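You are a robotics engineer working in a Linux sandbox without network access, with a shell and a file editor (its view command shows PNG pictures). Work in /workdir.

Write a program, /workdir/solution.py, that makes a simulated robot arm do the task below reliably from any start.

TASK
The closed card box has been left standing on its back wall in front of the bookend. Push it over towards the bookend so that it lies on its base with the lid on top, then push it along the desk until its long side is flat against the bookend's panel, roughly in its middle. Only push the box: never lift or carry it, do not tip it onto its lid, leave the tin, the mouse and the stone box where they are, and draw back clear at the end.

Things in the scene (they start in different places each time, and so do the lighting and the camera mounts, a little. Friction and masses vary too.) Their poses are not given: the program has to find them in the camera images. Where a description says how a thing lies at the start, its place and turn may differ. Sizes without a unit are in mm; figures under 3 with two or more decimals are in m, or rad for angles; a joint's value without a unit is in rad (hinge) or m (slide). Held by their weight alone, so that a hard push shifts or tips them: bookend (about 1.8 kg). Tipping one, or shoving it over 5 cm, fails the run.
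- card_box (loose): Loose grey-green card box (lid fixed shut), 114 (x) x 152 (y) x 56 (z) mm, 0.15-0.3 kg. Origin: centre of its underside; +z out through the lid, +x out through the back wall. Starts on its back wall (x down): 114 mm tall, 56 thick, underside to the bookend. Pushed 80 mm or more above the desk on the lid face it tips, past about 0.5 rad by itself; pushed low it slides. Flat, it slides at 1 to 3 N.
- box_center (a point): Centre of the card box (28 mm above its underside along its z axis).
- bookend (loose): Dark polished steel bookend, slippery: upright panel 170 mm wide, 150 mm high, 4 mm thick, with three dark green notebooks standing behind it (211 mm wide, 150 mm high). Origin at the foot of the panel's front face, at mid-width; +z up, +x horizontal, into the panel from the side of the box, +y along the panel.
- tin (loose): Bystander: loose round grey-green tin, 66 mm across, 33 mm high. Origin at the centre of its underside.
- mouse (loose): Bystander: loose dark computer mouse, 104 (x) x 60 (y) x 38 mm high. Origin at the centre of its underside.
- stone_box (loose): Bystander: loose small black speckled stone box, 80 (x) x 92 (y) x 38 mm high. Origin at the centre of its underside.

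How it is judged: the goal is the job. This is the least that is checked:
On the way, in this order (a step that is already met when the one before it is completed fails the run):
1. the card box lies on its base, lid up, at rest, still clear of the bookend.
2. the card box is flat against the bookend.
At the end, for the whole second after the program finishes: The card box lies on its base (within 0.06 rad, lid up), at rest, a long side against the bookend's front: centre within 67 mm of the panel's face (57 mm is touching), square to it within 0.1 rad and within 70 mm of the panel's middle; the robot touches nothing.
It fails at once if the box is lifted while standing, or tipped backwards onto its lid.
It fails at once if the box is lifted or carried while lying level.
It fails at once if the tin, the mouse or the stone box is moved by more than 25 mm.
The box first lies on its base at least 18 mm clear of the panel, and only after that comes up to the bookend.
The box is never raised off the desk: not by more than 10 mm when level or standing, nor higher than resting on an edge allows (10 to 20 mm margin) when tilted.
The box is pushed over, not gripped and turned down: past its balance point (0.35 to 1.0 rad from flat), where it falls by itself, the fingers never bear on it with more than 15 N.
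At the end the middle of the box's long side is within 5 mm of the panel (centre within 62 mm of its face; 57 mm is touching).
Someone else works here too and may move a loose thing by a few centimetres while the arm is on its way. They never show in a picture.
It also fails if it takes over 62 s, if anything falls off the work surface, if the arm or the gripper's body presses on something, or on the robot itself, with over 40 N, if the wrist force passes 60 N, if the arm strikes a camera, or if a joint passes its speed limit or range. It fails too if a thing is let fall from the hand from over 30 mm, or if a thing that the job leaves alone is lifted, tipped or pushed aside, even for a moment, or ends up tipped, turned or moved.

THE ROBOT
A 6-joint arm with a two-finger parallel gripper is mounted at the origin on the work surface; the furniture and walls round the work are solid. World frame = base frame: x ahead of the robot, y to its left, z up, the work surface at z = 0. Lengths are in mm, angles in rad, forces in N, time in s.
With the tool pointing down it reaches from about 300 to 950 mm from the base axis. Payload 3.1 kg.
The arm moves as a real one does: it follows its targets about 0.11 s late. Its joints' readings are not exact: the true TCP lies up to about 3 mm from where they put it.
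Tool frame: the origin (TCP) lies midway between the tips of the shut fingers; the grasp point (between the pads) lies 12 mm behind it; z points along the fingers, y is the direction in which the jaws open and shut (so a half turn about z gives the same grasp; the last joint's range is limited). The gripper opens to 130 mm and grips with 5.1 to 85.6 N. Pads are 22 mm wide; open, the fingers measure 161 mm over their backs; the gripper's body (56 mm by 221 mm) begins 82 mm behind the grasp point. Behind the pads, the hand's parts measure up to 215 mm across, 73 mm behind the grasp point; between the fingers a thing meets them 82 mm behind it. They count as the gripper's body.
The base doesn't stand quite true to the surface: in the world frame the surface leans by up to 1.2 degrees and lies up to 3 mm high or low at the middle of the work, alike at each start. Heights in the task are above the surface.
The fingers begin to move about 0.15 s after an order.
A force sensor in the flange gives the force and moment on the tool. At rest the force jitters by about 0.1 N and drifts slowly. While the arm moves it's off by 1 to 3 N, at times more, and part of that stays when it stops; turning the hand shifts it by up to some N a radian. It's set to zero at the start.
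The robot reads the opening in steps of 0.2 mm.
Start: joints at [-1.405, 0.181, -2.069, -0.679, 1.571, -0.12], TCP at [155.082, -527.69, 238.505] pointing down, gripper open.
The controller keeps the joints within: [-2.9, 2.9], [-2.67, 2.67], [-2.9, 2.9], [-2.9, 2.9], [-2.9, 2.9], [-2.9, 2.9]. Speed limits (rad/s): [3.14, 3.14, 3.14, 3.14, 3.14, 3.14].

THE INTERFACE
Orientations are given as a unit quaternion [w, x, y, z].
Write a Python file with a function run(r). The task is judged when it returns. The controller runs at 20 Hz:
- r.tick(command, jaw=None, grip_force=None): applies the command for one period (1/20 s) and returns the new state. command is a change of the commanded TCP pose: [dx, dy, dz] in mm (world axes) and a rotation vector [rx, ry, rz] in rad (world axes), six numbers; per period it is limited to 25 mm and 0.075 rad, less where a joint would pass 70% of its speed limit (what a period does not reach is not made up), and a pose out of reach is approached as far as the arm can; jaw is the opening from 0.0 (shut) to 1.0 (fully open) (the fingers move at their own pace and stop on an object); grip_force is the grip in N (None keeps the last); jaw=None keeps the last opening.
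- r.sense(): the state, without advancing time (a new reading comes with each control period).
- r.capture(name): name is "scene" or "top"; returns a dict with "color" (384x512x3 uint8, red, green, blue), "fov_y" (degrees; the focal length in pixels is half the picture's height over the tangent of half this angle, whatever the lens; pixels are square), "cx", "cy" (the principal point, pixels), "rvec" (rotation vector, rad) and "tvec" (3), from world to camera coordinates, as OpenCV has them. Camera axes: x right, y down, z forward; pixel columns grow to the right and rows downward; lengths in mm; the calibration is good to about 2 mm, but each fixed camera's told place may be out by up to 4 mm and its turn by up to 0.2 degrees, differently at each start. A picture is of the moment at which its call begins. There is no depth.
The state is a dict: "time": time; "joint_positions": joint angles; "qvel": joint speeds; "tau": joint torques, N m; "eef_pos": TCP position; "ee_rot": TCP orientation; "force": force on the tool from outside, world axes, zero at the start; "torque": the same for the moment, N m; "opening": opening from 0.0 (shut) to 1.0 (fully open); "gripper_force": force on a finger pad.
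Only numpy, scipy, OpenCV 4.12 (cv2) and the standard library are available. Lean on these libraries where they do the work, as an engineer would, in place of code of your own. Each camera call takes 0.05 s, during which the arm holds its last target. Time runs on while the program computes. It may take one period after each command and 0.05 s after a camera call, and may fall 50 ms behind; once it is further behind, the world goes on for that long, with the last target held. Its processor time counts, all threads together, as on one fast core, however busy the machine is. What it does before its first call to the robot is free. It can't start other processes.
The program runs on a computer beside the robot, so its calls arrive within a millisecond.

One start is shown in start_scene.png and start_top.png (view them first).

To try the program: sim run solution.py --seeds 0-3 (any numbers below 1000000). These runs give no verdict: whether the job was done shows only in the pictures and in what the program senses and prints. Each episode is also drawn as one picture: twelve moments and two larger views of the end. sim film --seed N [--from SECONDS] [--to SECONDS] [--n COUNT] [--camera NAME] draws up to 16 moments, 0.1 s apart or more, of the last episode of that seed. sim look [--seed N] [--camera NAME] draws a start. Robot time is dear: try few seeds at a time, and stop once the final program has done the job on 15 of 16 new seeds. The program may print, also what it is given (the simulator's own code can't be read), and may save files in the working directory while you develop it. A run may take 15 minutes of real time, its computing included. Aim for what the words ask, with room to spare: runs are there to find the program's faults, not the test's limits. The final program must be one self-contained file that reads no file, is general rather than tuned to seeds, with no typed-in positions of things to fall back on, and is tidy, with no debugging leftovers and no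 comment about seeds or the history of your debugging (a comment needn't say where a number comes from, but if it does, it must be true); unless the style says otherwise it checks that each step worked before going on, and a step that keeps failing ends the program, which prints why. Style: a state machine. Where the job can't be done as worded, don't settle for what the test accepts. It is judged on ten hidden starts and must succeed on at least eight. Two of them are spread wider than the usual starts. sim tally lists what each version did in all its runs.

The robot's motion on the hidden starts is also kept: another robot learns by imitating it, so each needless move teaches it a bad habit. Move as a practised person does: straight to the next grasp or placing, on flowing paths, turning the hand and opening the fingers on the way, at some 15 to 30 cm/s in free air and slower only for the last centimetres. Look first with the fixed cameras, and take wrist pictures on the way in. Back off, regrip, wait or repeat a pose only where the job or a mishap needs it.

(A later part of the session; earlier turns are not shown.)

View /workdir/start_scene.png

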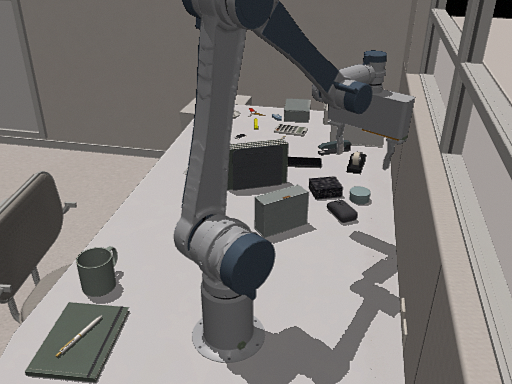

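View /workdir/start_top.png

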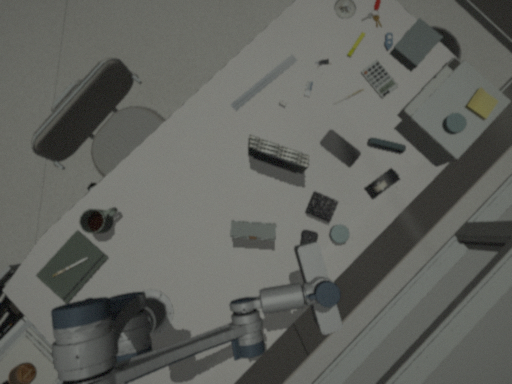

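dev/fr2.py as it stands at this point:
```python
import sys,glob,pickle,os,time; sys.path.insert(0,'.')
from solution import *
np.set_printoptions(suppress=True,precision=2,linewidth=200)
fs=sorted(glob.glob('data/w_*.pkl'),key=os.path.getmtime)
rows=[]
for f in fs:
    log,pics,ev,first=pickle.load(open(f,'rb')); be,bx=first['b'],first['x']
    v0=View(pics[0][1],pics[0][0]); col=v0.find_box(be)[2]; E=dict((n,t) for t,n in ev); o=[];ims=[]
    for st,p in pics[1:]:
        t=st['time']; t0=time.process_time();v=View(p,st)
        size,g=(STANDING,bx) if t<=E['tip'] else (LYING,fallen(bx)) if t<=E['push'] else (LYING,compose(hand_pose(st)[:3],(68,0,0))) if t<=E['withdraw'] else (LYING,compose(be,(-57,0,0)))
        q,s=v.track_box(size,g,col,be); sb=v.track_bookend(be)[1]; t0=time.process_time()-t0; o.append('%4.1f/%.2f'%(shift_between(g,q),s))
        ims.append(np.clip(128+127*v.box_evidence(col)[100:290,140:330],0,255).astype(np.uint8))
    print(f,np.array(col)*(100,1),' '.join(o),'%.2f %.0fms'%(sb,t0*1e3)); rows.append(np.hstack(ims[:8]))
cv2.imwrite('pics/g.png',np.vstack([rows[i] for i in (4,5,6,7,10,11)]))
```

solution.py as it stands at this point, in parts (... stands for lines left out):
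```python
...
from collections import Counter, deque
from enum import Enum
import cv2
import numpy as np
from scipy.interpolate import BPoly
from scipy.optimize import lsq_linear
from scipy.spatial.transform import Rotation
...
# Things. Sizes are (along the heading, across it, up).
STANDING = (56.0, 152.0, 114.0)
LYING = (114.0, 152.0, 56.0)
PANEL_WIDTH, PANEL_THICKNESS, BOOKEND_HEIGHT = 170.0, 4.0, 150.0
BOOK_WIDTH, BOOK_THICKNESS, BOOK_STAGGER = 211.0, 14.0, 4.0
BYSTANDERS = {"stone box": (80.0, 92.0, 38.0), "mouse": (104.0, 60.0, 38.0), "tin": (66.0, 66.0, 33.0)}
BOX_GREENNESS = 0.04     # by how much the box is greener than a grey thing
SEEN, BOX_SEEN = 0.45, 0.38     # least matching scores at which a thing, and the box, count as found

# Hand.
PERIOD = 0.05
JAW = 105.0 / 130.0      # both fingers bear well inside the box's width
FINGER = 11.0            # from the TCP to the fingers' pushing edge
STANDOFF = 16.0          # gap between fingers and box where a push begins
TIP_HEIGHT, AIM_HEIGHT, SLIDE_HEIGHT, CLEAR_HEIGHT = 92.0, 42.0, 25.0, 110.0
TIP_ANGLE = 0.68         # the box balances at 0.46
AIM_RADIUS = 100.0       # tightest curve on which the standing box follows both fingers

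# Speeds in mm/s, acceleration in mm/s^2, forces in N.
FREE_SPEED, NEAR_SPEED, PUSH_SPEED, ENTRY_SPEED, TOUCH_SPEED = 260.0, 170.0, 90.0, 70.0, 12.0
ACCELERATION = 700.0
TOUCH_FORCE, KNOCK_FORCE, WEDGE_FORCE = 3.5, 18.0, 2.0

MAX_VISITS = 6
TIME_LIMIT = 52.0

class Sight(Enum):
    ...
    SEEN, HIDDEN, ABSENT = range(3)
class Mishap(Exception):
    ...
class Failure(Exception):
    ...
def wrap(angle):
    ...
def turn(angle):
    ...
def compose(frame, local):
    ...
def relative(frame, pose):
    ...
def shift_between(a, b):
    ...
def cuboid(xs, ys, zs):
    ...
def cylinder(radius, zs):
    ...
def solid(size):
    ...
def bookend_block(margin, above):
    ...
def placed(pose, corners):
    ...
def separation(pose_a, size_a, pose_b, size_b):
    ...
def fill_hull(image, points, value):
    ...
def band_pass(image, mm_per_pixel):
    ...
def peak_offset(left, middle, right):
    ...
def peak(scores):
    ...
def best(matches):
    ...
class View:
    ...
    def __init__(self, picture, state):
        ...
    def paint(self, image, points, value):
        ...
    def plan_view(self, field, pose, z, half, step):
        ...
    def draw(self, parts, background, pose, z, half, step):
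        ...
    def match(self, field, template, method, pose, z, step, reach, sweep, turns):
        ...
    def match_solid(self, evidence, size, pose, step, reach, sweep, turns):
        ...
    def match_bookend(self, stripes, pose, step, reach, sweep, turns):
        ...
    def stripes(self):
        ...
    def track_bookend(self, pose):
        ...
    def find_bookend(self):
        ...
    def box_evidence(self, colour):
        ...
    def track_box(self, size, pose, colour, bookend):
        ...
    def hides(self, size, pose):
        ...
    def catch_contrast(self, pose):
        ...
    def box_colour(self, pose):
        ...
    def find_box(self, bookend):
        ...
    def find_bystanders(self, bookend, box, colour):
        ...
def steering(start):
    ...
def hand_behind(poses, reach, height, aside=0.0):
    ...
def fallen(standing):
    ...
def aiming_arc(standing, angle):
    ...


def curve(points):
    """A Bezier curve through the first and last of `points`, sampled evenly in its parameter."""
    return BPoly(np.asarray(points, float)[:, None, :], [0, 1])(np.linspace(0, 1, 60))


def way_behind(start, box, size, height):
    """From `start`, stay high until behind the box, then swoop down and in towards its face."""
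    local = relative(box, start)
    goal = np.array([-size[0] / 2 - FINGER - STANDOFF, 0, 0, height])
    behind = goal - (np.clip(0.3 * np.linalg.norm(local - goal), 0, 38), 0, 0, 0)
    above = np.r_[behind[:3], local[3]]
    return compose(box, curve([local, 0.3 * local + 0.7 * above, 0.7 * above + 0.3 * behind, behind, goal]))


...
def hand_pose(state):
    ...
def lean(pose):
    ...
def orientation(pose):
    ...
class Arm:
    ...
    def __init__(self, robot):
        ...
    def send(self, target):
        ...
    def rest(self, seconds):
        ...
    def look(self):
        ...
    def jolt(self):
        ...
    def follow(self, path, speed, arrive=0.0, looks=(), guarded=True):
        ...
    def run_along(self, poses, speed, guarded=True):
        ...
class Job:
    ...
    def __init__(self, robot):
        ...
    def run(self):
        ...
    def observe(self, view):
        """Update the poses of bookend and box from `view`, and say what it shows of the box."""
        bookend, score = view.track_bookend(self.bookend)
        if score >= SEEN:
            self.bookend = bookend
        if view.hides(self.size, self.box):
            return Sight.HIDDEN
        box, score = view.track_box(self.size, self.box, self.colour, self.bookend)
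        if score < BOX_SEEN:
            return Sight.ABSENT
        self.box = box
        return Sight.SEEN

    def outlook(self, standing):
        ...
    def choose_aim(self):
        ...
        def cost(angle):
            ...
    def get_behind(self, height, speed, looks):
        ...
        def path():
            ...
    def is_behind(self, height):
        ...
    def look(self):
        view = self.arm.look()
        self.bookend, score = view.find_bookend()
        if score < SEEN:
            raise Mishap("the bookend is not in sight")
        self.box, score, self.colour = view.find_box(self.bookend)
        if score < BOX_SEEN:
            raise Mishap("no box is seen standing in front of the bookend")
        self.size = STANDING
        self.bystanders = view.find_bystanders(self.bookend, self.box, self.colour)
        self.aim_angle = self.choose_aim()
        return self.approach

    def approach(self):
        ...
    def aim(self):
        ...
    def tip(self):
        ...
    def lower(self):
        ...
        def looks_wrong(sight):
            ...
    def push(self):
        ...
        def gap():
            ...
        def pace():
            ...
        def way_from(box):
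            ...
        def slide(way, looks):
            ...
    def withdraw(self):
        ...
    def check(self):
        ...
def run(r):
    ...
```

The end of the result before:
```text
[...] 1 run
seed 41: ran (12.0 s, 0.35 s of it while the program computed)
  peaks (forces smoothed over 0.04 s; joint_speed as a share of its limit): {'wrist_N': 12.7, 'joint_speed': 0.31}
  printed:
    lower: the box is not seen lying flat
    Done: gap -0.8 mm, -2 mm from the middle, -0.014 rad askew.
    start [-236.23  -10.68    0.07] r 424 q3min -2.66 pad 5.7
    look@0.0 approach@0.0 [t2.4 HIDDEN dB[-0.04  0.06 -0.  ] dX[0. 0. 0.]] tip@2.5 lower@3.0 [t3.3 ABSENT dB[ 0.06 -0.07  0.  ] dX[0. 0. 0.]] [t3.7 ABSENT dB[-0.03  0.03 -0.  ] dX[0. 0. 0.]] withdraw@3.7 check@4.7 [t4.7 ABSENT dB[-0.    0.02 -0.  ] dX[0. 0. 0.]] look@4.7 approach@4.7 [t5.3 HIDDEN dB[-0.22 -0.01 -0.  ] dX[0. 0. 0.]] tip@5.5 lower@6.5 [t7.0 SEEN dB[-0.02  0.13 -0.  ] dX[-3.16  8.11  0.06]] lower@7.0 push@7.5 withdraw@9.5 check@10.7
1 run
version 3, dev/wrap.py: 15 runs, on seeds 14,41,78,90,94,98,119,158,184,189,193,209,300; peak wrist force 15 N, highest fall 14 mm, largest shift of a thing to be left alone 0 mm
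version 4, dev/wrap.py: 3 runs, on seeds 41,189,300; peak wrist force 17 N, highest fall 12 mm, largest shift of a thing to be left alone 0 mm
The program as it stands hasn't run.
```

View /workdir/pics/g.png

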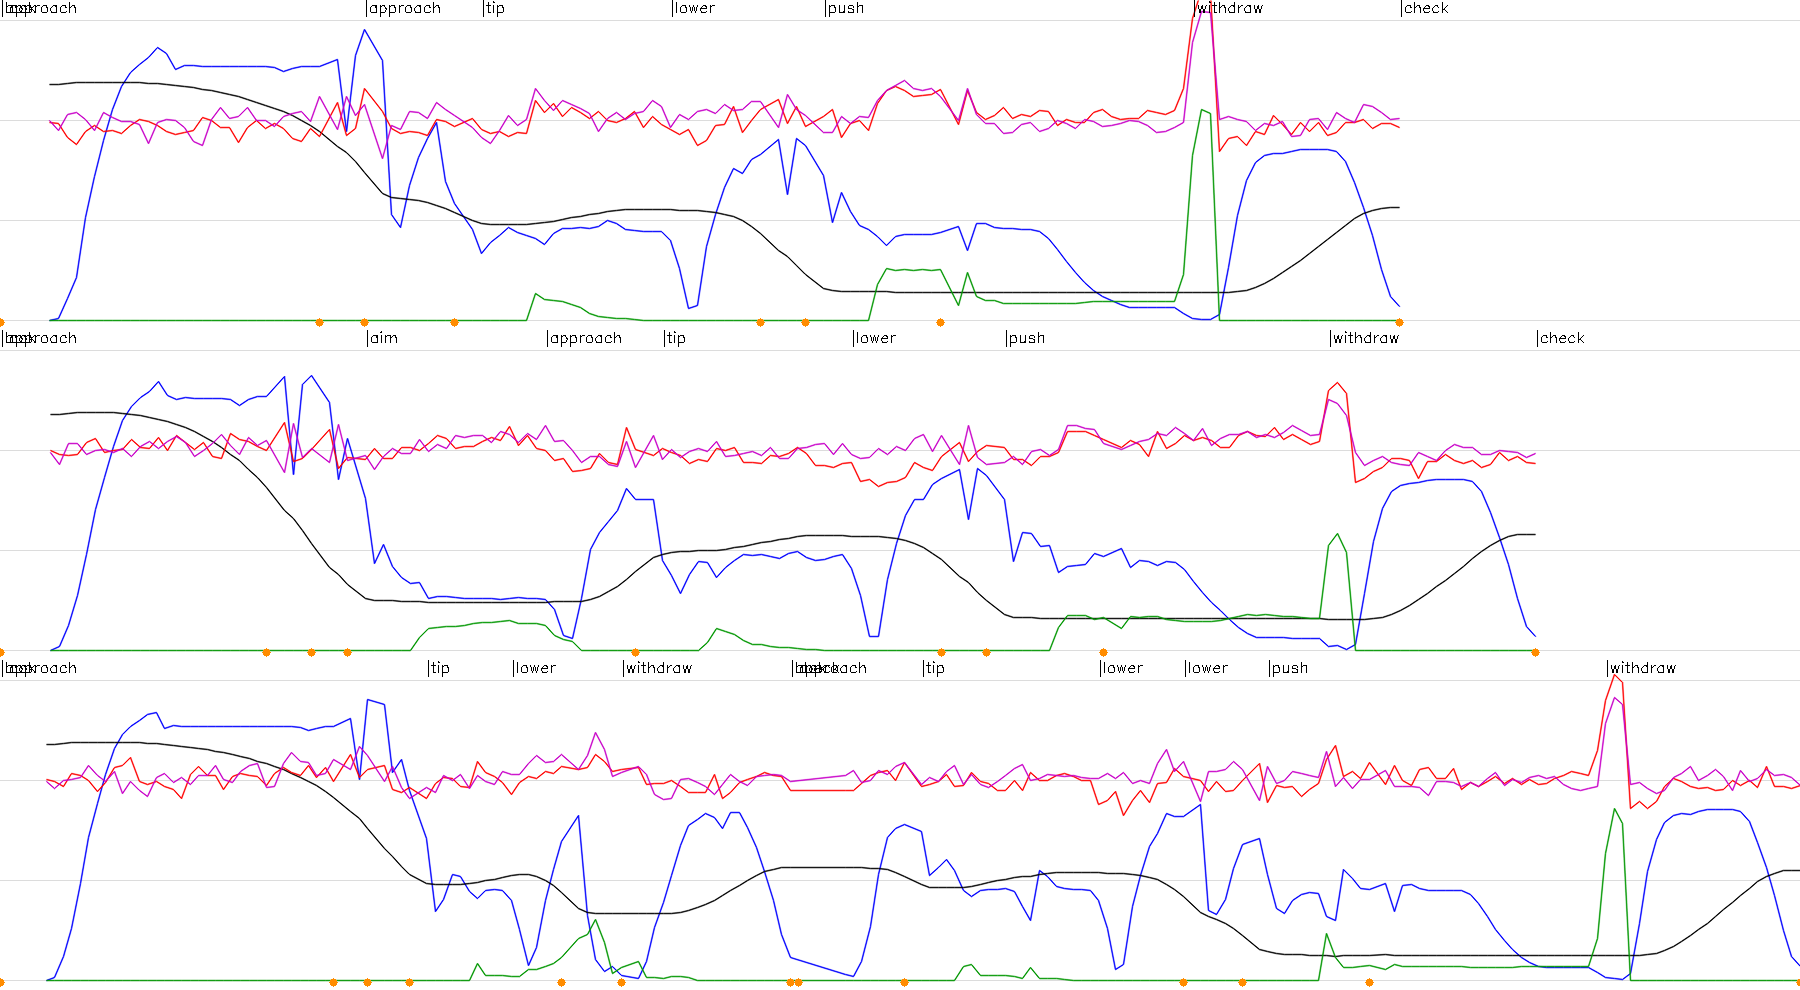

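```bash
cd /workdir; echo > dev/hook.py; python3 - <<'E'
s=open('solution.py').read()
def rep(a,b):
    global s
    assert s.count(a)==1,(a,s.count(a)); s=s.replace(a,b)
rep("""        if score < BOX_SEEN:
            raise Mishap("no box is seen standing in front of the bookend")""","""        if score < BOX_SEEN or view.catch_contrast(self.box) < CATCH_SEEN:
            raise Mishap("no box is seen standing in front of the bookend")""")
rep("SEEN, BOX_SEEN = 0.45, 0.38     # least matching scores at which a thing, and the box, count as found",
"THING_SEEN, BOX_SEEN, CATCH_SEEN = 0.45, 0.38, 0.06     # least scores that count as found")
s=s.replace(">= SEEN",">= THING_SEEN").replace("< SEEN","< THING_SEEN")
rep("70.0, 12.0","70.0, 10.0")
open('solution.py','w').write(s)
E
python3 - <<'E'
import sys,glob,pickle; sys.path.insert(0,'.')
from solution import *
a=[];b=[]
for f in glob.glob('data/w_*.pkl'):
    log,pics,ev,first=pickle.load(open(f,'rb'))
    v=View(pics[0][1],pics[0][0]); p,s,c=v.find_box(first['b']); a.append(v.catch_contrast(p))
    v=View(pics[-1][1],pics[-1][0]); p,s,c=v.find_box(first['b']); b.append((s,v.catch_contrast(p)))
print(np.round(a,2));print(np.round(b,2).T)
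E
sed -n '/^class Arm/,$p' solution.py; awk 'length>120' solution.py
```

```text
[0.37 0.26 0.25 0.15 0.23 0.24 0.18 0.23 0.19 0.28 0.29 0.34 0.29]
[[0.63 0.65 0.57 0.49 0.57 0.61 0.61 0.55 0.52 0.53 0.54 0.49 0.62]
 [0.01 0.   0.   0.   0.   0.01 0.   0.01 0.   0.01 0.   0.01 0.  ]]
class Arm:
    """Follows paths of hand poses at a smoothly changing speed, taking pictures on the way."""

    def __init__(self, robot):
        self.robot = robot
        self.state = robot.sense()
        self.target = hand_pose(self.state)
        self.speed = 0.0
        self.owed = 0.0     # path time still to be made up for a picture
        self.forces = deque([self.state["force"]], maxlen=9)

    def send(self, target):
        x, y, _, z = target - self.target
        spin = (orientation(target) * orientation(self.target).inv()).as_rotvec()
        self.state = self.robot.tick([x, y, z, *spin], jaw=JAW)
        self.target = np.array(target)
        self.forces.append(self.state["force"])

    def rest(self, seconds):
        self.speed = 0.0
        for _ in range(round(seconds / PERIOD)):
            self.send(self.target)

    def look(self):
        state = self.robot.sense()
        return View(self.robot.capture("top"), state)

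    def jolt(self):
        """The force that has come on lately, which is free of the sensor's slow errors."""
        return self.forces[-1] - np.median(self.forces, axis=0)

    def follow(self, path, speed, arrive=0.0, looks=(), guarded=True):
        """Move along `path()` at up to `speed()`, and at `arrive` at its end; both may change on the way.

        Yields after each period: a View once the way left falls below one of `looks`, else None.
        """
        looks, place = sorted(looks), 0.0
        while True:
            poses = path()
            poses[:, 2] -= 2 * np.pi * np.round((poses[0, 2] - self.target[2]) / (2 * np.pi))
            index = np.arange(len(poses))
            steps = np.diff(poses, axis=0) * (1, 1, 100, 1)
            lengths = np.maximum(np.linalg.norm(steps, axis=1), 1e-6)
            along = np.r_[0, np.cumsum(lengths)]
            done = np.interp(place, index, along)

            # Brake in time for the bends ahead and for the end.
            bends = np.linalg.norm(np.diff(steps / lengths[:, None], axis=0), axis=1) + 1e-9
            limits = np.r_[np.maximum(ACCELERATION * (lengths[1:] + lengths[:-1]) / 2 / bends, 40.0 ** 2), arrive ** 2]
            ahead = along[1:] - done
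            braking = np.sqrt((limits + 1.4 * ACCELERATION * ahead)[ahead >= 0].min())
            wanted = max(min(speed(), braking), TOUCH_SPEED)
            self.speed = min(wanted, self.speed + ACCELERATION * PERIOD)

            # A picture holds the arm for a period, which the steps before and after it make up.
            due = [mark for mark in looks if mark >= along[-1] - done - self.speed * PERIOD]
            looks = looks[:len(looks) - len(due)]
            extra = PERIOD / 2 if due else 0.0
            done += self.speed * (PERIOD + max(self.owed, extra))
            self.owed = extra
            place = np.interp(done, along, index)
            self.send(np.array([np.interp(place, index, column) for column in poses.T]))
            if guarded and np.linalg.norm(self.jolt()) > KNOCK_FORCE:
                raise Mishap("the hand met something that does not give way")
            yield self.look() if due else None
            if done >= along[-1]:
                return

    def run_along(self, poses, speed, guarded=True):
        poses = np.vstack([self.target, poses])
        for _ in self.follow(lambda: poses, lambda: speed, guarded=guarded):
            pass
        self.speed = 0.0


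# ---------------------------------------------------------------- the job

class Job:
    """Each state is a method that returns the next state, or None when the job is done."""

    def __init__(self, robot):
        self.arm = Arm(robot)
        self.bookend = self.box = self.colour = None
        self.size = STANDING
        self.bystanders = {}
        self.aim_angle, self.aimed = 0.0, False

    def run(self):
        state, visits, trouble = self.look, Counter(), "it did not have the effect it should"
        while state:
            visits[state] += 1
            if visits[state] > MAX_VISITS:
                raise Failure(f"the step '{state.__name__}' keeps failing: {trouble}")
            if self.arm.state["time"] > TIME_LIMIT:
                raise Failure(f"out of time at the step '{state.__name__}'")
            try:
                state = state()
            except Mishap as mishap:
                trouble = str(mishap)
                print(f"{state.__name__}: {trouble}")
                state = state if state in (self.look, self.check) else self.withdraw

    # What is known of the scene.

    def observe(self, view):
        """Update the poses of bookend and box from `view`, and say what it shows of the box."""
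        bookend, score = view.track_bookend(self.bookend)
        if score >= THING_SEEN:
            self.bookend = bookend
        if view.hides(self.size, self.box):
            return Sight.HIDDEN
        box, score = view.track_box(self.size, self.box, self.colour, self.bookend)
        if score < BOX_SEEN:
            return Sight.ABSENT
        self.box = box
        return Sight.SEEN

    def outlook(self, standing):
        """If the box is tipped from `standing`: its gap to the panel, least gap to a bystander, and final offset."""
        lying = relative(self.bookend, fallen(standing))
        poses = steering(lying)
        panel_gap = -placed(lying, solid(LYING))[:, 0].max()
        room = min((separation(pose, LYING, other, BYSTANDERS[name])
                    for pose in compose(self.bookend, poses[:-1:2]) for name, other in self.bystanders.items()),
                   default=np.inf)
        return panel_gap, room, abs(poses[-1, 1])

    def choose_aim(self):
        """The angle by which to turn the standing box before tipping it; nearly always zero."""
        def cost(angle):
            panel_gap, room, offset = self.outlook(aiming_arc(self.box, angle)[-1])
            return max(offset - 10, 0) + 3 * max(20 - room, 0) + 4 * max(35 - panel_gap, 0) + 15 * abs(angle)

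        _, room, offset = self.outlook(self.box)
        upright_hand = lean(hand_behind([self.box], STANDING[0] / 2 + FINGER, AIM_HEIGHT)[0]) < 0.05
        if (room > 6 and offset < 33) or not upright_hand:
            return 0.0
        inwards = -np.sign(relative(self.bookend, fallen(self.box))[1])
        return min(inwards * np.array([0, 0.15, 0.25, 0.35, 0.45, 0.55]), key=cost)

    def get_behind(self, height, speed, looks):
        """Bring the fingers up to the box's near face, yielding each View taken and its Sight.

        Small corrections to the box's pose are blended in; a jump ends the move early.
        """
        start, goal = self.arm.target, self.box.copy()

        def path():
            goal[:] += 0.3 * (self.box - goal)
            return way_behind(start, goal, self.size, height)

        length = np.linalg.norm(np.diff(path()[:, [0, 1, 3]], axis=0), axis=1).sum()
        marks = [mark for mark in looks if mark < length - 20] or looks[-1:]
        for view in self.arm.follow(path, lambda: speed, ENTRY_SPEED, marks):
            if view:
                yield view, self.observe(view)
                if shift_between(goal, self.box) > 10:
                    self.arm.speed = min(self.arm.speed, ENTRY_SPEED)
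                    return

    def is_behind(self, height):
        """Whether the fingers are lined up behind the box, both as commanded and as measured."""
        wanted = (-self.size[0] / 2 - FINGER - STANDOFF, 0, 0, height)
        commanded, measured = (np.abs(relative(self.box, pose) - wanted)
                               for pose in (self.arm.target, hand_pose(self.arm.state)))
        if np.any(commanded > (12, 8, 0.1, 5)):
            return False
        if np.any(measured > (30, 20, 0.2, 20)):
            raise Mishap("the arm does not reach the place behind the box")
        return True

    # The states.

    def look(self):
        view = self.arm.look()
        self.bookend, score = view.find_bookend()
        if score < THING_SEEN:
            raise Mishap("the bookend is not in sight")
        self.box, score, self.colour = view.find_box(self.bookend)
        if score < BOX_SEEN or view.catch_contrast(self.box) < CATCH_SEEN:
            raise Mishap("no box is seen standing in front of the bookend")
        self.size = STANDING
        self.bystanders = view.find_bystanders(self.bookend, self.box, self.colour)
        self.aim_angle = self.choose_aim()
        return self.approach

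    def approach(self):
        height = AIM_HEIGHT if self.aim_angle else TIP_HEIGHT
        view, sight = list(self.get_behind(height, FREE_SPEED, (115, 55, 12)))[-1]
        if sight is Sight.ABSENT:
            raise Mishap("the standing box is no longer in sight")
        if not self.aimed:
            self.bystanders.update(view.find_bystanders(self.bookend, self.box, self.colour))
            self.aim_angle = self.choose_aim() or self.aim_angle
        if not self.is_behind(AIM_HEIGHT if self.aim_angle else TIP_HEIGHT):
            return self.approach
        return self.aim if self.aim_angle else self.tip

    def aim(self):
        """Pushed low, the standing box slides, and turns with the hand."""
        poses = aiming_arc(self.box, self.aim_angle)
        self.arm.run_along(hand_behind(poses, STANDING[0] / 2 + FINGER, AIM_HEIGHT), ENTRY_SPEED)
        self.box, self.aim_angle, self.aimed = poses[-1], 0.0, True
        return self.approach

    def tip(self):
        """Follow the arc of the point pushed on, as the box turns over its far bottom edge."""
        panel_gap, room, _ = self.outlook(self.box)
        if panel_gap < 18:
            raise Failure("there is no room for the box to fall clear of the bookend")
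        if room < -10:
            raise Failure("a bystander is in the box's way")
        thickness = STANDING[0]
        angles = np.linspace(0, TIP_ANGLE, 12)
        x = thickness / 2 - FINGER - thickness * np.cos(angles) + TIP_HEIGHT * np.sin(angles)
        z = thickness * np.sin(angles) + TIP_HEIGHT * np.cos(angles)
        self.arm.run_along(compose(self.box, np.c_[x, 0 * x, 0 * x, z]), PUSH_SPEED)
        self.box, self.size = fallen(self.box), LYING
        return self.lower

    def lower(self):
        """Go down behind the lying box, making sure on the way that it has fallen."""
        expected = self.box

        def looks_wrong(sight):
            return sight is Sight.ABSENT or relative(expected, self.box)[0] < -45

        for _, sight in self.get_behind(SLIDE_HEIGHT, NEAR_SPEED, (60, 14)):
            if looks_wrong(sight):
                self.box = expected
                self.arm.rest(0.3)
                if looks_wrong(self.observe(self.arm.look())):
                    self.box = expected
                    raise Mishap("the box is not seen lying flat")
        return self.push if self.is_behind(SLIDE_HEIGHT) else self.lower

    def push(self):
        """Steer the box to the panel, and stop on feeling it there.

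        One picture on the way tells how the box really sits on the fingers,
        and the rest of the way is planned again from that.
        """
        arm = self.arm
        held = np.array([LYING[0] / 2 + FINGER, 0.0, 0.0])     # the box as seen from the hand
        rise = np.zeros(4)

        def gap():
            return -LYING[0] / 2 - relative(self.bookend, self.box)[0]

        def pace():
            return np.clip(3.0 * (gap() - 3), TOUCH_SPEED, PUSH_SPEED)

        def way_from(box):
            poses = compose(self.bookend, steering(relative(self.bookend, box)))
            return hand_behind(poses, held[0], SLIDE_HEIGHT, held[1])

        def slide(way, looks):
            """Push along `way`; the View if one was taken, None once the box is there."""
            for view in arm.follow(lambda: way + rise, pace, TOUCH_SPEED, looks):
                self.box = compose(hand_pose(arm.state)[:3], held)
                if gap() < 10 and -arm.jolt()[:2] @ turn(self.bookend[2])[:, 0] > TOUCH_FORCE:
                    break
                if arm.state["gripper_force"] > WEDGE_FORCE:
                    rise[3] = min(rise[3] + 0.3, 3.0)     # ease the fingers' friction, which pins the box down
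                if view:
                    return view
            return None

        way = way_from(self.box)
        after_a_third = np.linalg.norm(np.diff(way[:, :2], axis=0), axis=1).sum() * 2 / 3
        view = slide(np.vstack([arm.target, way]), [after_a_third] if gap() > 45 else [])
        if view:
            if self.observe(view) is Sight.SEEN:
                seen = relative(hand_pose(view.state), self.box)
                if np.any(np.abs(seen - held) > (15, 20, 0.2)):
                    raise Mishap("the box has slipped off the fingers")
                held[:2] = seen[:2]
            slide(way_from(compose(arm.target[:3], held)), [])
        return self.withdraw

    def withdraw(self):
        """Draw straight back off the box, then up and clear."""
        self.arm.speed = 0.0
        low, high = self.arm.target[3], max(self.arm.target[3], CLEAR_HEIGHT)
        way = curve([(0, 0, 0, low), (-50, 0, 0, low), (-90, 0, 0, high)])
        self.arm.run_along(compose(self.arm.target, way[1:]), NEAR_SPEED, guarded=False)
        self.arm.rest(0.15)
        return self.check

    def check(self):
        """See how the box is now: finished, to be pushed further, or still standing."""
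        self.arm.target = hand_pose(self.arm.state)
        view = self.arm.look()
        if self.size == STANDING:
            self.box, self.size = fallen(self.box), LYING
        if self.observe(view) is not Sight.SEEN:
            return self.look
        x, y, heading = relative(self.bookend, self.box)
        gap = -LYING[0] / 2 - x
        if gap > 4.5 or abs(heading) > 0.07:
            print(f"check: the box is {gap:.0f} mm from the panel, {heading:.2f} rad askew")
            return self.lower
        if abs(y) > 50:
            raise Failure(f"the box is against the panel, but {abs(y):.0f} mm from its middle")
        print(f"Done: gap {gap:.1f} mm, {y:.0f} mm from the middle, {heading:.3f} rad askew.")
        return None


def run(r):
    try:
        Job(r).run()
    except Failure as failure:
        print(f"Stopped: {failure}.")
```

```bash
cd /workdir; python3 - <<'E'
s=open('solution.py').read()
def rep(a,b):
    global s
    assert s.count(a)==1,(a,s.count(a)); s=s.replace(a,b)
rep("""            self.bystanders.update(view.find_bystanders(self.bookend, self.box, self.colour))
""","""            self.observe_bystanders(view)
""")
rep("""    def outlook(self""","""    def observe_bystanders(self, view):
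        \"\"\"Follow the known bystanders; a match far from where one lay is some other dark patch.\"\"\"
        for name, pose in view.find_bystanders(self.bookend, self.box, self.colour).items():
            if name in self.bystanders and np.linalg.norm(pose[:2] - self.bystanders[name][:2]) < 70:
                self.bystanders[name] = pose

    def outlook(self""")
rep("""        after_a_third = np.linalg.norm(np.diff(way[:, :2], axis=0), axis=1).sum() * 2 / 3
        view = slide(np.vstack([arm.target, way]), [after_a_third] if gap() > 45 else [])""","""        view = slide(np.vstack([arm.target, way]), [path_length(way) * 2 / 3] if gap() > 45 else [])""")
rep("""        length = np.linalg.norm(np.diff(path()[:, [0, 1, 3]], axis=0), axis=1).sum()
""","""        length = path_length(path())
""")
rep("""def way_behind(""","""def path_length(poses):
    return np.linalg.norm(np.diff(poses[:, [0, 1, 3]], axis=0), axis=1).sum()


def way_behind(""")
open('solution.py','w').write(s)
E
sim run solution.py --seeds 5000-5007 | grep -v drawn; sim tally | tail -2
```

```text
seed 5000: ran (9.19 s, 0.19 s of it while the program computed)
  peaks (forces smoothed over 0.04 s; joint_speed as a share of its limit): {'wrist_N': 12.94, 'joint_speed': 0.4}
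  printed:
    Done: gap 0.1 mm, -2 mm from the middle, -0.003 rad askew.
seed 5001: ran (9.26 s, 0.16 s of it while the program computed)
  peaks (forces smoothed over 0.04 s; joint_speed as a share of its limit): {'wrist_N': 8.63, 'joint_speed': 0.45}
  printed:
    Done: gap -0.1 mm, -1 mm from the middle, -0.005 rad askew.
seed 5002: ran (9.63 s, 0.18 s of it while the program computed)
  peaks (forces smoothed over 0.04 s; joint_speed as a share of its limit): {'wrist_N': 11.78, 'joint_speed': 0.43}
  printed:
    Done: gap 1.1 mm, -2 mm from the middle, -0.003 rad askew.
seed 5003: ran (8.89 s, 0.19 s of it while the program computed)
  peaks (forces smoothed over 0.04 s; joint_speed as a share of its limit): {'wrist_N': 13.52, 'joint_speed': 0.47}
  printed:
    Done: gap -0.4 mm, -1 mm from the middle, 0.006 rad askew.
seed 5004: ran (9.48 s, 0.18 s of it while the program computed)
  peaks (forces smoothed over 0.04 s; joint_speed as a share of its limit): {'wrist_N': 9.76, 'joint_speed': 0.47}
  printed:
    Done: gap -0.4 mm, 0 mm from the middle, -0.004 rad askew.
seed 5005: ran (8.37 s, 0.17 s of it while the program computed)
  peaks (forces smoothed over 0.04 s; joint_speed as a share of its limit): {'wrist_N': 12.69, 'joint_speed': 0.5}
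  printed:
    Done: gap -0.2 mm, -1 mm from the middle, -0.003 rad askew.
seed 5006: ran (8.87 s, 0.17 s of it while the program computed)
  peaks (forces smoothed over 0.04 s; joint_speed as a share of its limit): {'wrist_N': 11.1, 'joint_speed': 0.44}
  printed:
    Done: gap -1.7 mm, -2 mm from the middle, -0.009 rad askew.
seed 5007: ran (9.08 s, 0.18 s of it while the program computed)
  peaks (forces smoothed over 0.04 s; joint_speed as a share of its limit): {'wrist_N': 15.08, 'joint_speed': 0.42}
  printed:
    Done: gap -0.1 mm, -1 mm from the middle, -0.002 rad askew.
8 run
version 4, dev/wrap.py: 3 runs, on seeds 41,189,300; peak wrist force 17 N, highest fall 12 mm, largest shift of a thing to be left alone 0 mm
version 5, solution.py as it stands: 8 runs, on seeds 5000-5007; peak wrist force 15 N, highest fall 14 mm, largest shift of a thing to be left alone 0 mm
```

```bash
cd /workdir; sim run solution.py --seeds 5008-5015 | grep -v drawn; sim tally | tail -1; python3 - <<'E'
import cv2,glob,numpy as np
ims=[]
for s in range(5000,5016):
    im=cv2.imread(glob.glob('pics/film_*_%d.png'%s)[0])[675:,:600][90:310,160:420]
    im=cv2.resize(im,None,fx=1.8,fy=1.8,interpolation=cv2.INTER_CUBIC);cv2.putText(im,str(s),(5,20),0,.6,(0,0,255));ims.append(im)
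cv2.imwrite('pics/g.png',np.vstack([np.hstack(ims[i:i+4]) for i in range(0,16,4)]))
E
sim film --seed 5005 --from 1.8 --to 4.4 --n 16 --camera scene
```

View /workdir/pics/g.png

```text
seed 5008: ran (8.68 s, 0.18 s of it while the program computed)
  peaks (forces smoothed over 0.04 s; joint_speed as a share of its limit): {'wrist_N': 10.87, 'joint_speed': 0.45}
  printed:
    Done: gap -1.2 mm, -3 mm from the middle, 0.002 rad askew.
seed 5009: ran (8.88 s, 0.18 s of it while the program computed)
  peaks (forces smoothed over 0.04 s; joint_speed as a share of its limit): {'wrist_N': 13.93, 'joint_speed': 0.46}
  printed:
    Done: gap -1.1 mm, -2 mm from the middle, -0.000 rad askew.
seed 5010: ran (8.63 s, 0.18 s of it while the program computed)
  peaks (forces smoothed over 0.04 s; joint_speed as a share of its limit): {'wrist_N': 12.32, 'joint_speed': 0.33}
  printed:
    Done: gap -1.0 mm, -3 mm from the middle, -0.001 rad askew.
seed 5011: ran (8.78 s, 0.18 s of it while the program computed)
  peaks (forces smoothed over 0.04 s; joint_speed as a share of its limit): {'wrist_N': 11.64, 'joint_speed': 0.41}
  printed:
    Done: gap 0.1 mm, -1 mm from the middle, -0.003 rad askew.
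seed 5012: ran (9.12 s, 0.17 s of it while the program computed)
  peaks (forces smoothed over 0.04 s; joint_speed as a share of its limit): {'wrist_N': 9.92, 'joint_speed': 0.52}
  printed:
    Done: gap -1.3 mm, -3 mm from the middle, -0.002 rad askew.
seed 5013: ran (9.59 s, 0.19 s of it while the program computed)
  peaks (forces smoothed over 0.04 s; joint_speed as a share of its limit): {'wrist_N': 9.57, 'joint_speed': 0.39}
  printed:
    Done: gap -0.1 mm, -3 mm from the middle, 0.009 rad askew.
seed 5014: ran (8.84 s, 0.19 s of it while the program computed)
  peaks (forces smoothed over 0.04 s; joint_speed as a share of its limit): {'wrist_N': 8.99, 'joint_speed': 0.46}
  printed:
    Done: gap -0.6 mm, -3 mm from the middle, -0.014 rad askew.
seed 5015: ran (8.62 s, 0.17 s of it while the program computed)
  peaks (forces smoothed over 0.04 s; joint_speed as a share of its limit): {'wrist_N': 8.58, 'joint_speed': 0.49}
  printed:
    Done: gap -1.8 mm, -2 mm from the middle, -0.011 rad askew.
8 run
version 5, solution.py as it stands: 16 runs, on seeds 5000-5015; peak wrist force 15 N, highest fall 14 mm, largest shift of a thing to be left alone 0 mm
picture: /workdir/pics/part_0_5005.png
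```

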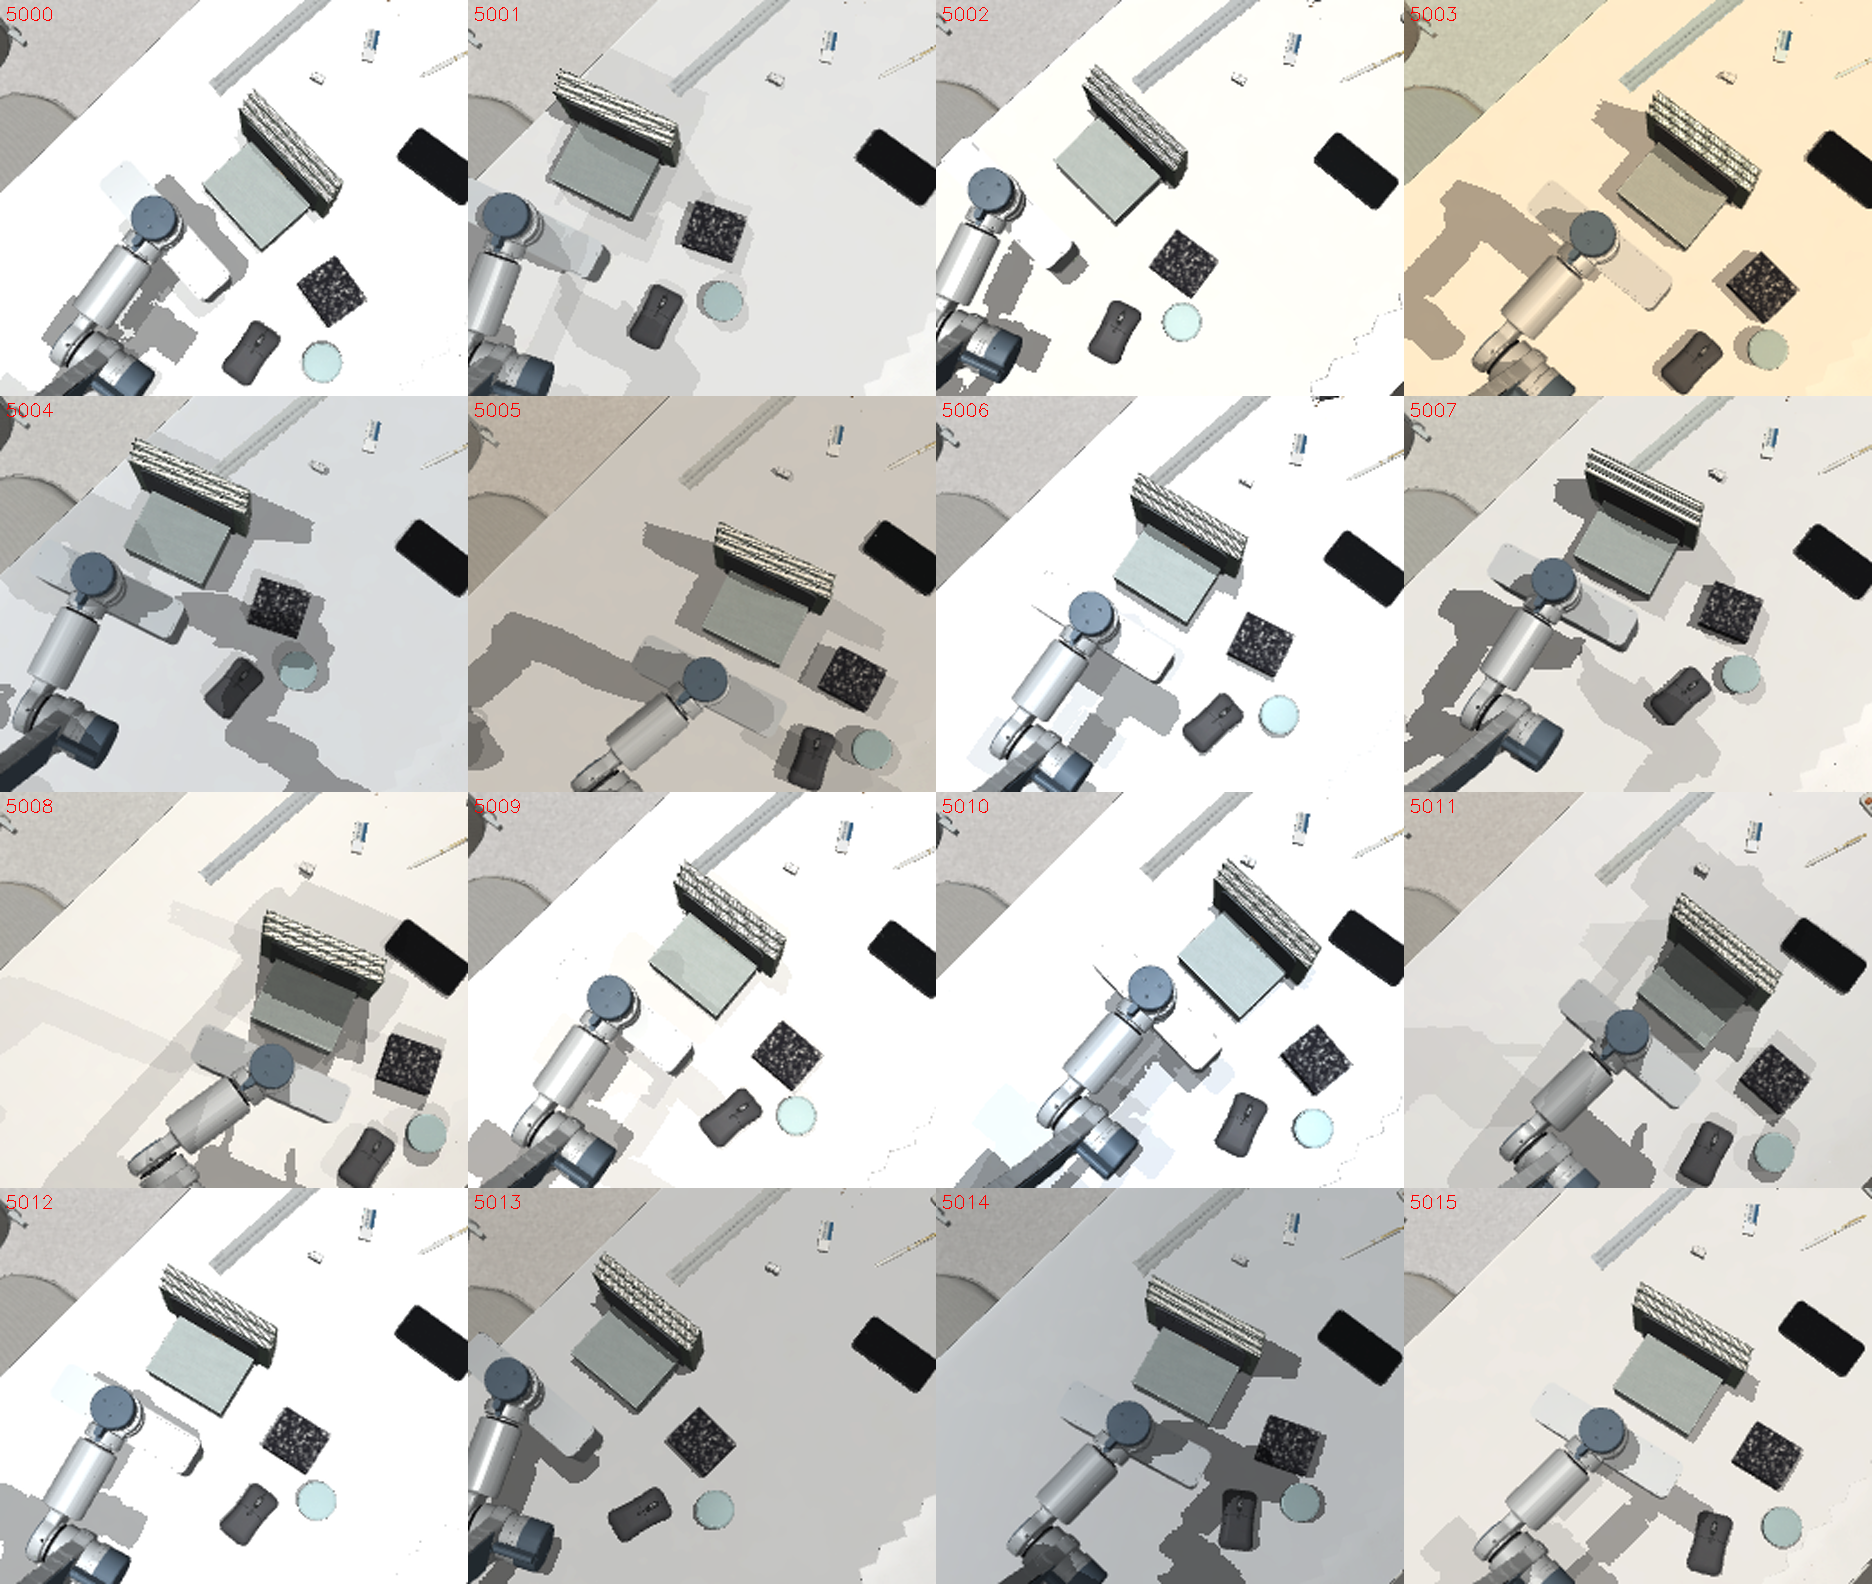

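```bash
cd /workdir; python3 - <<'E'
import cv2,glob,numpy as np
o=[]
for s in (5010,5003):
    im=cv2.imread(glob.glob('pics/film_*_%d.png'%s)[0])[675:]
    o.append(np.hstack([cv2.resize(im[120:240,270:390],None,fx=5,fy=5,interpolation=cv2.INTER_NEAREST),cv2.resize(im[130:250,830:950],None,fx=5,fy=5,interpolation=cv2.INTER_CUBIC)]))
cv2.imwrite('pics/g.png',np.vstack(o))
E
```

View /workdir/pics/g.png

View /workdir/pics/part_0_5005.png

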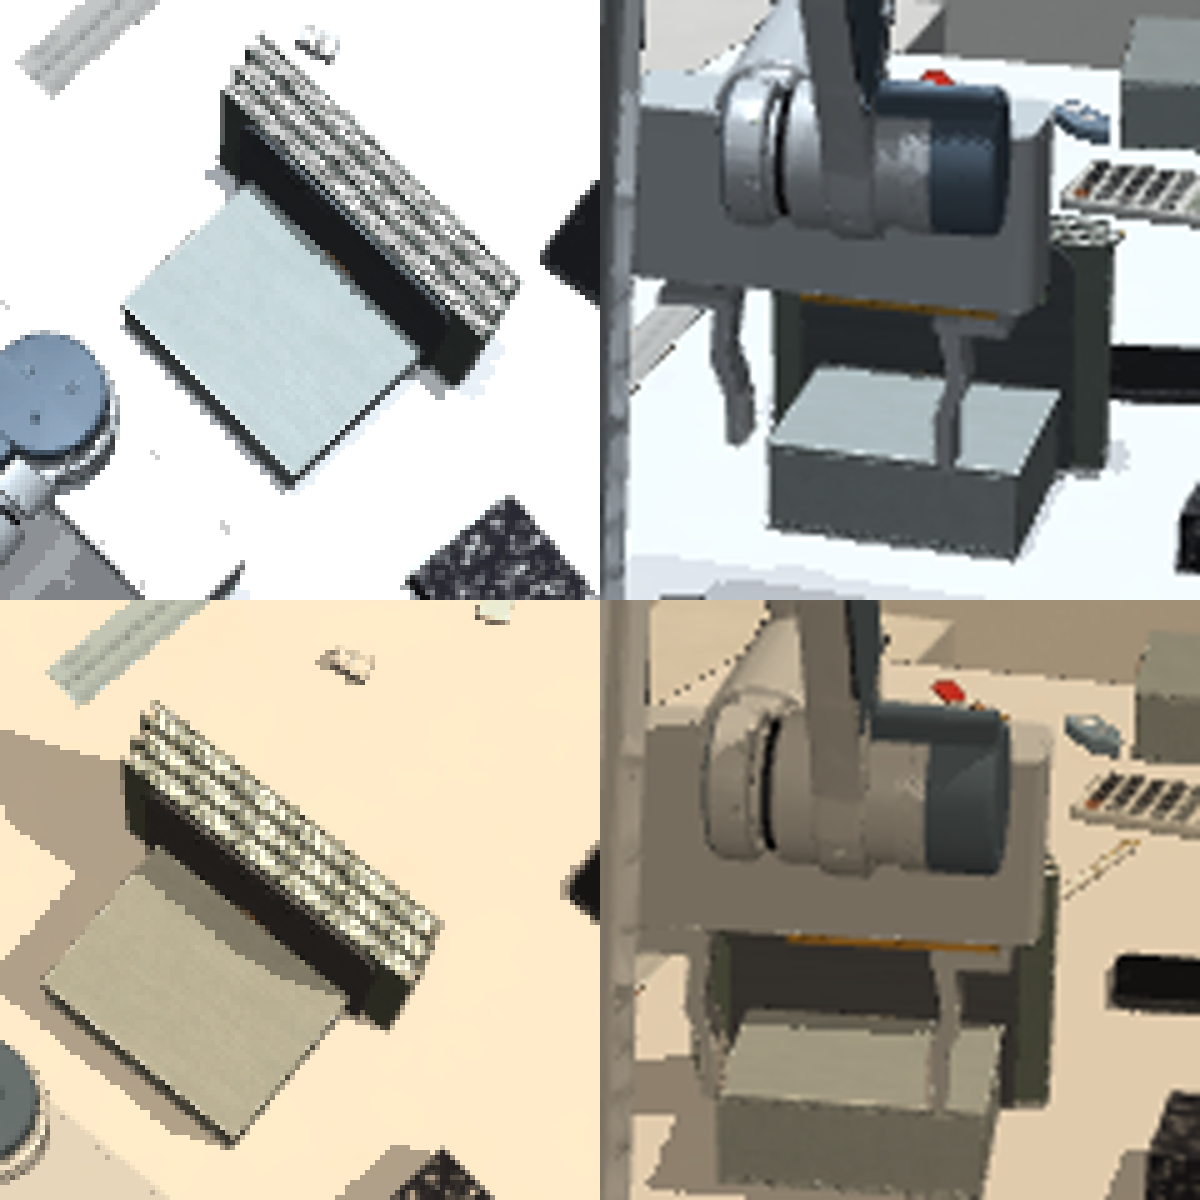

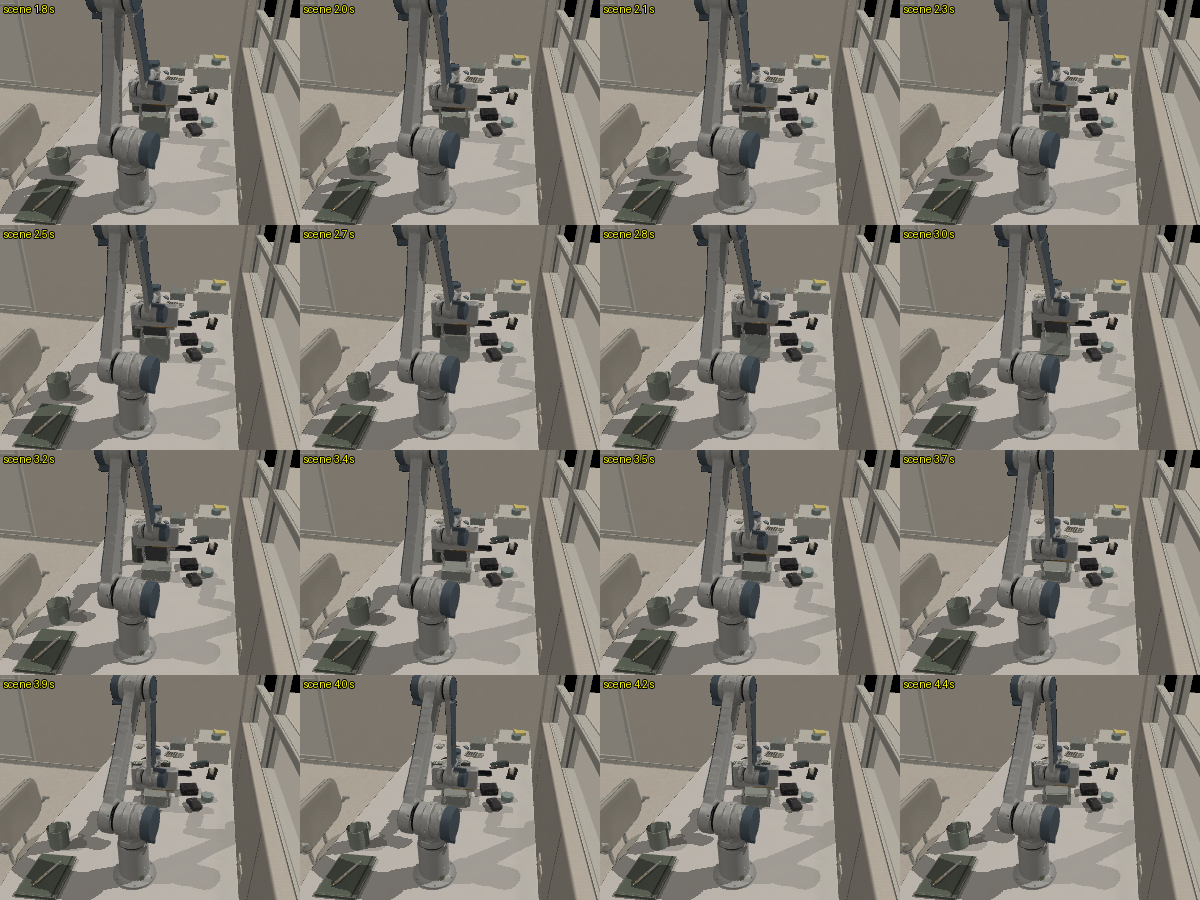

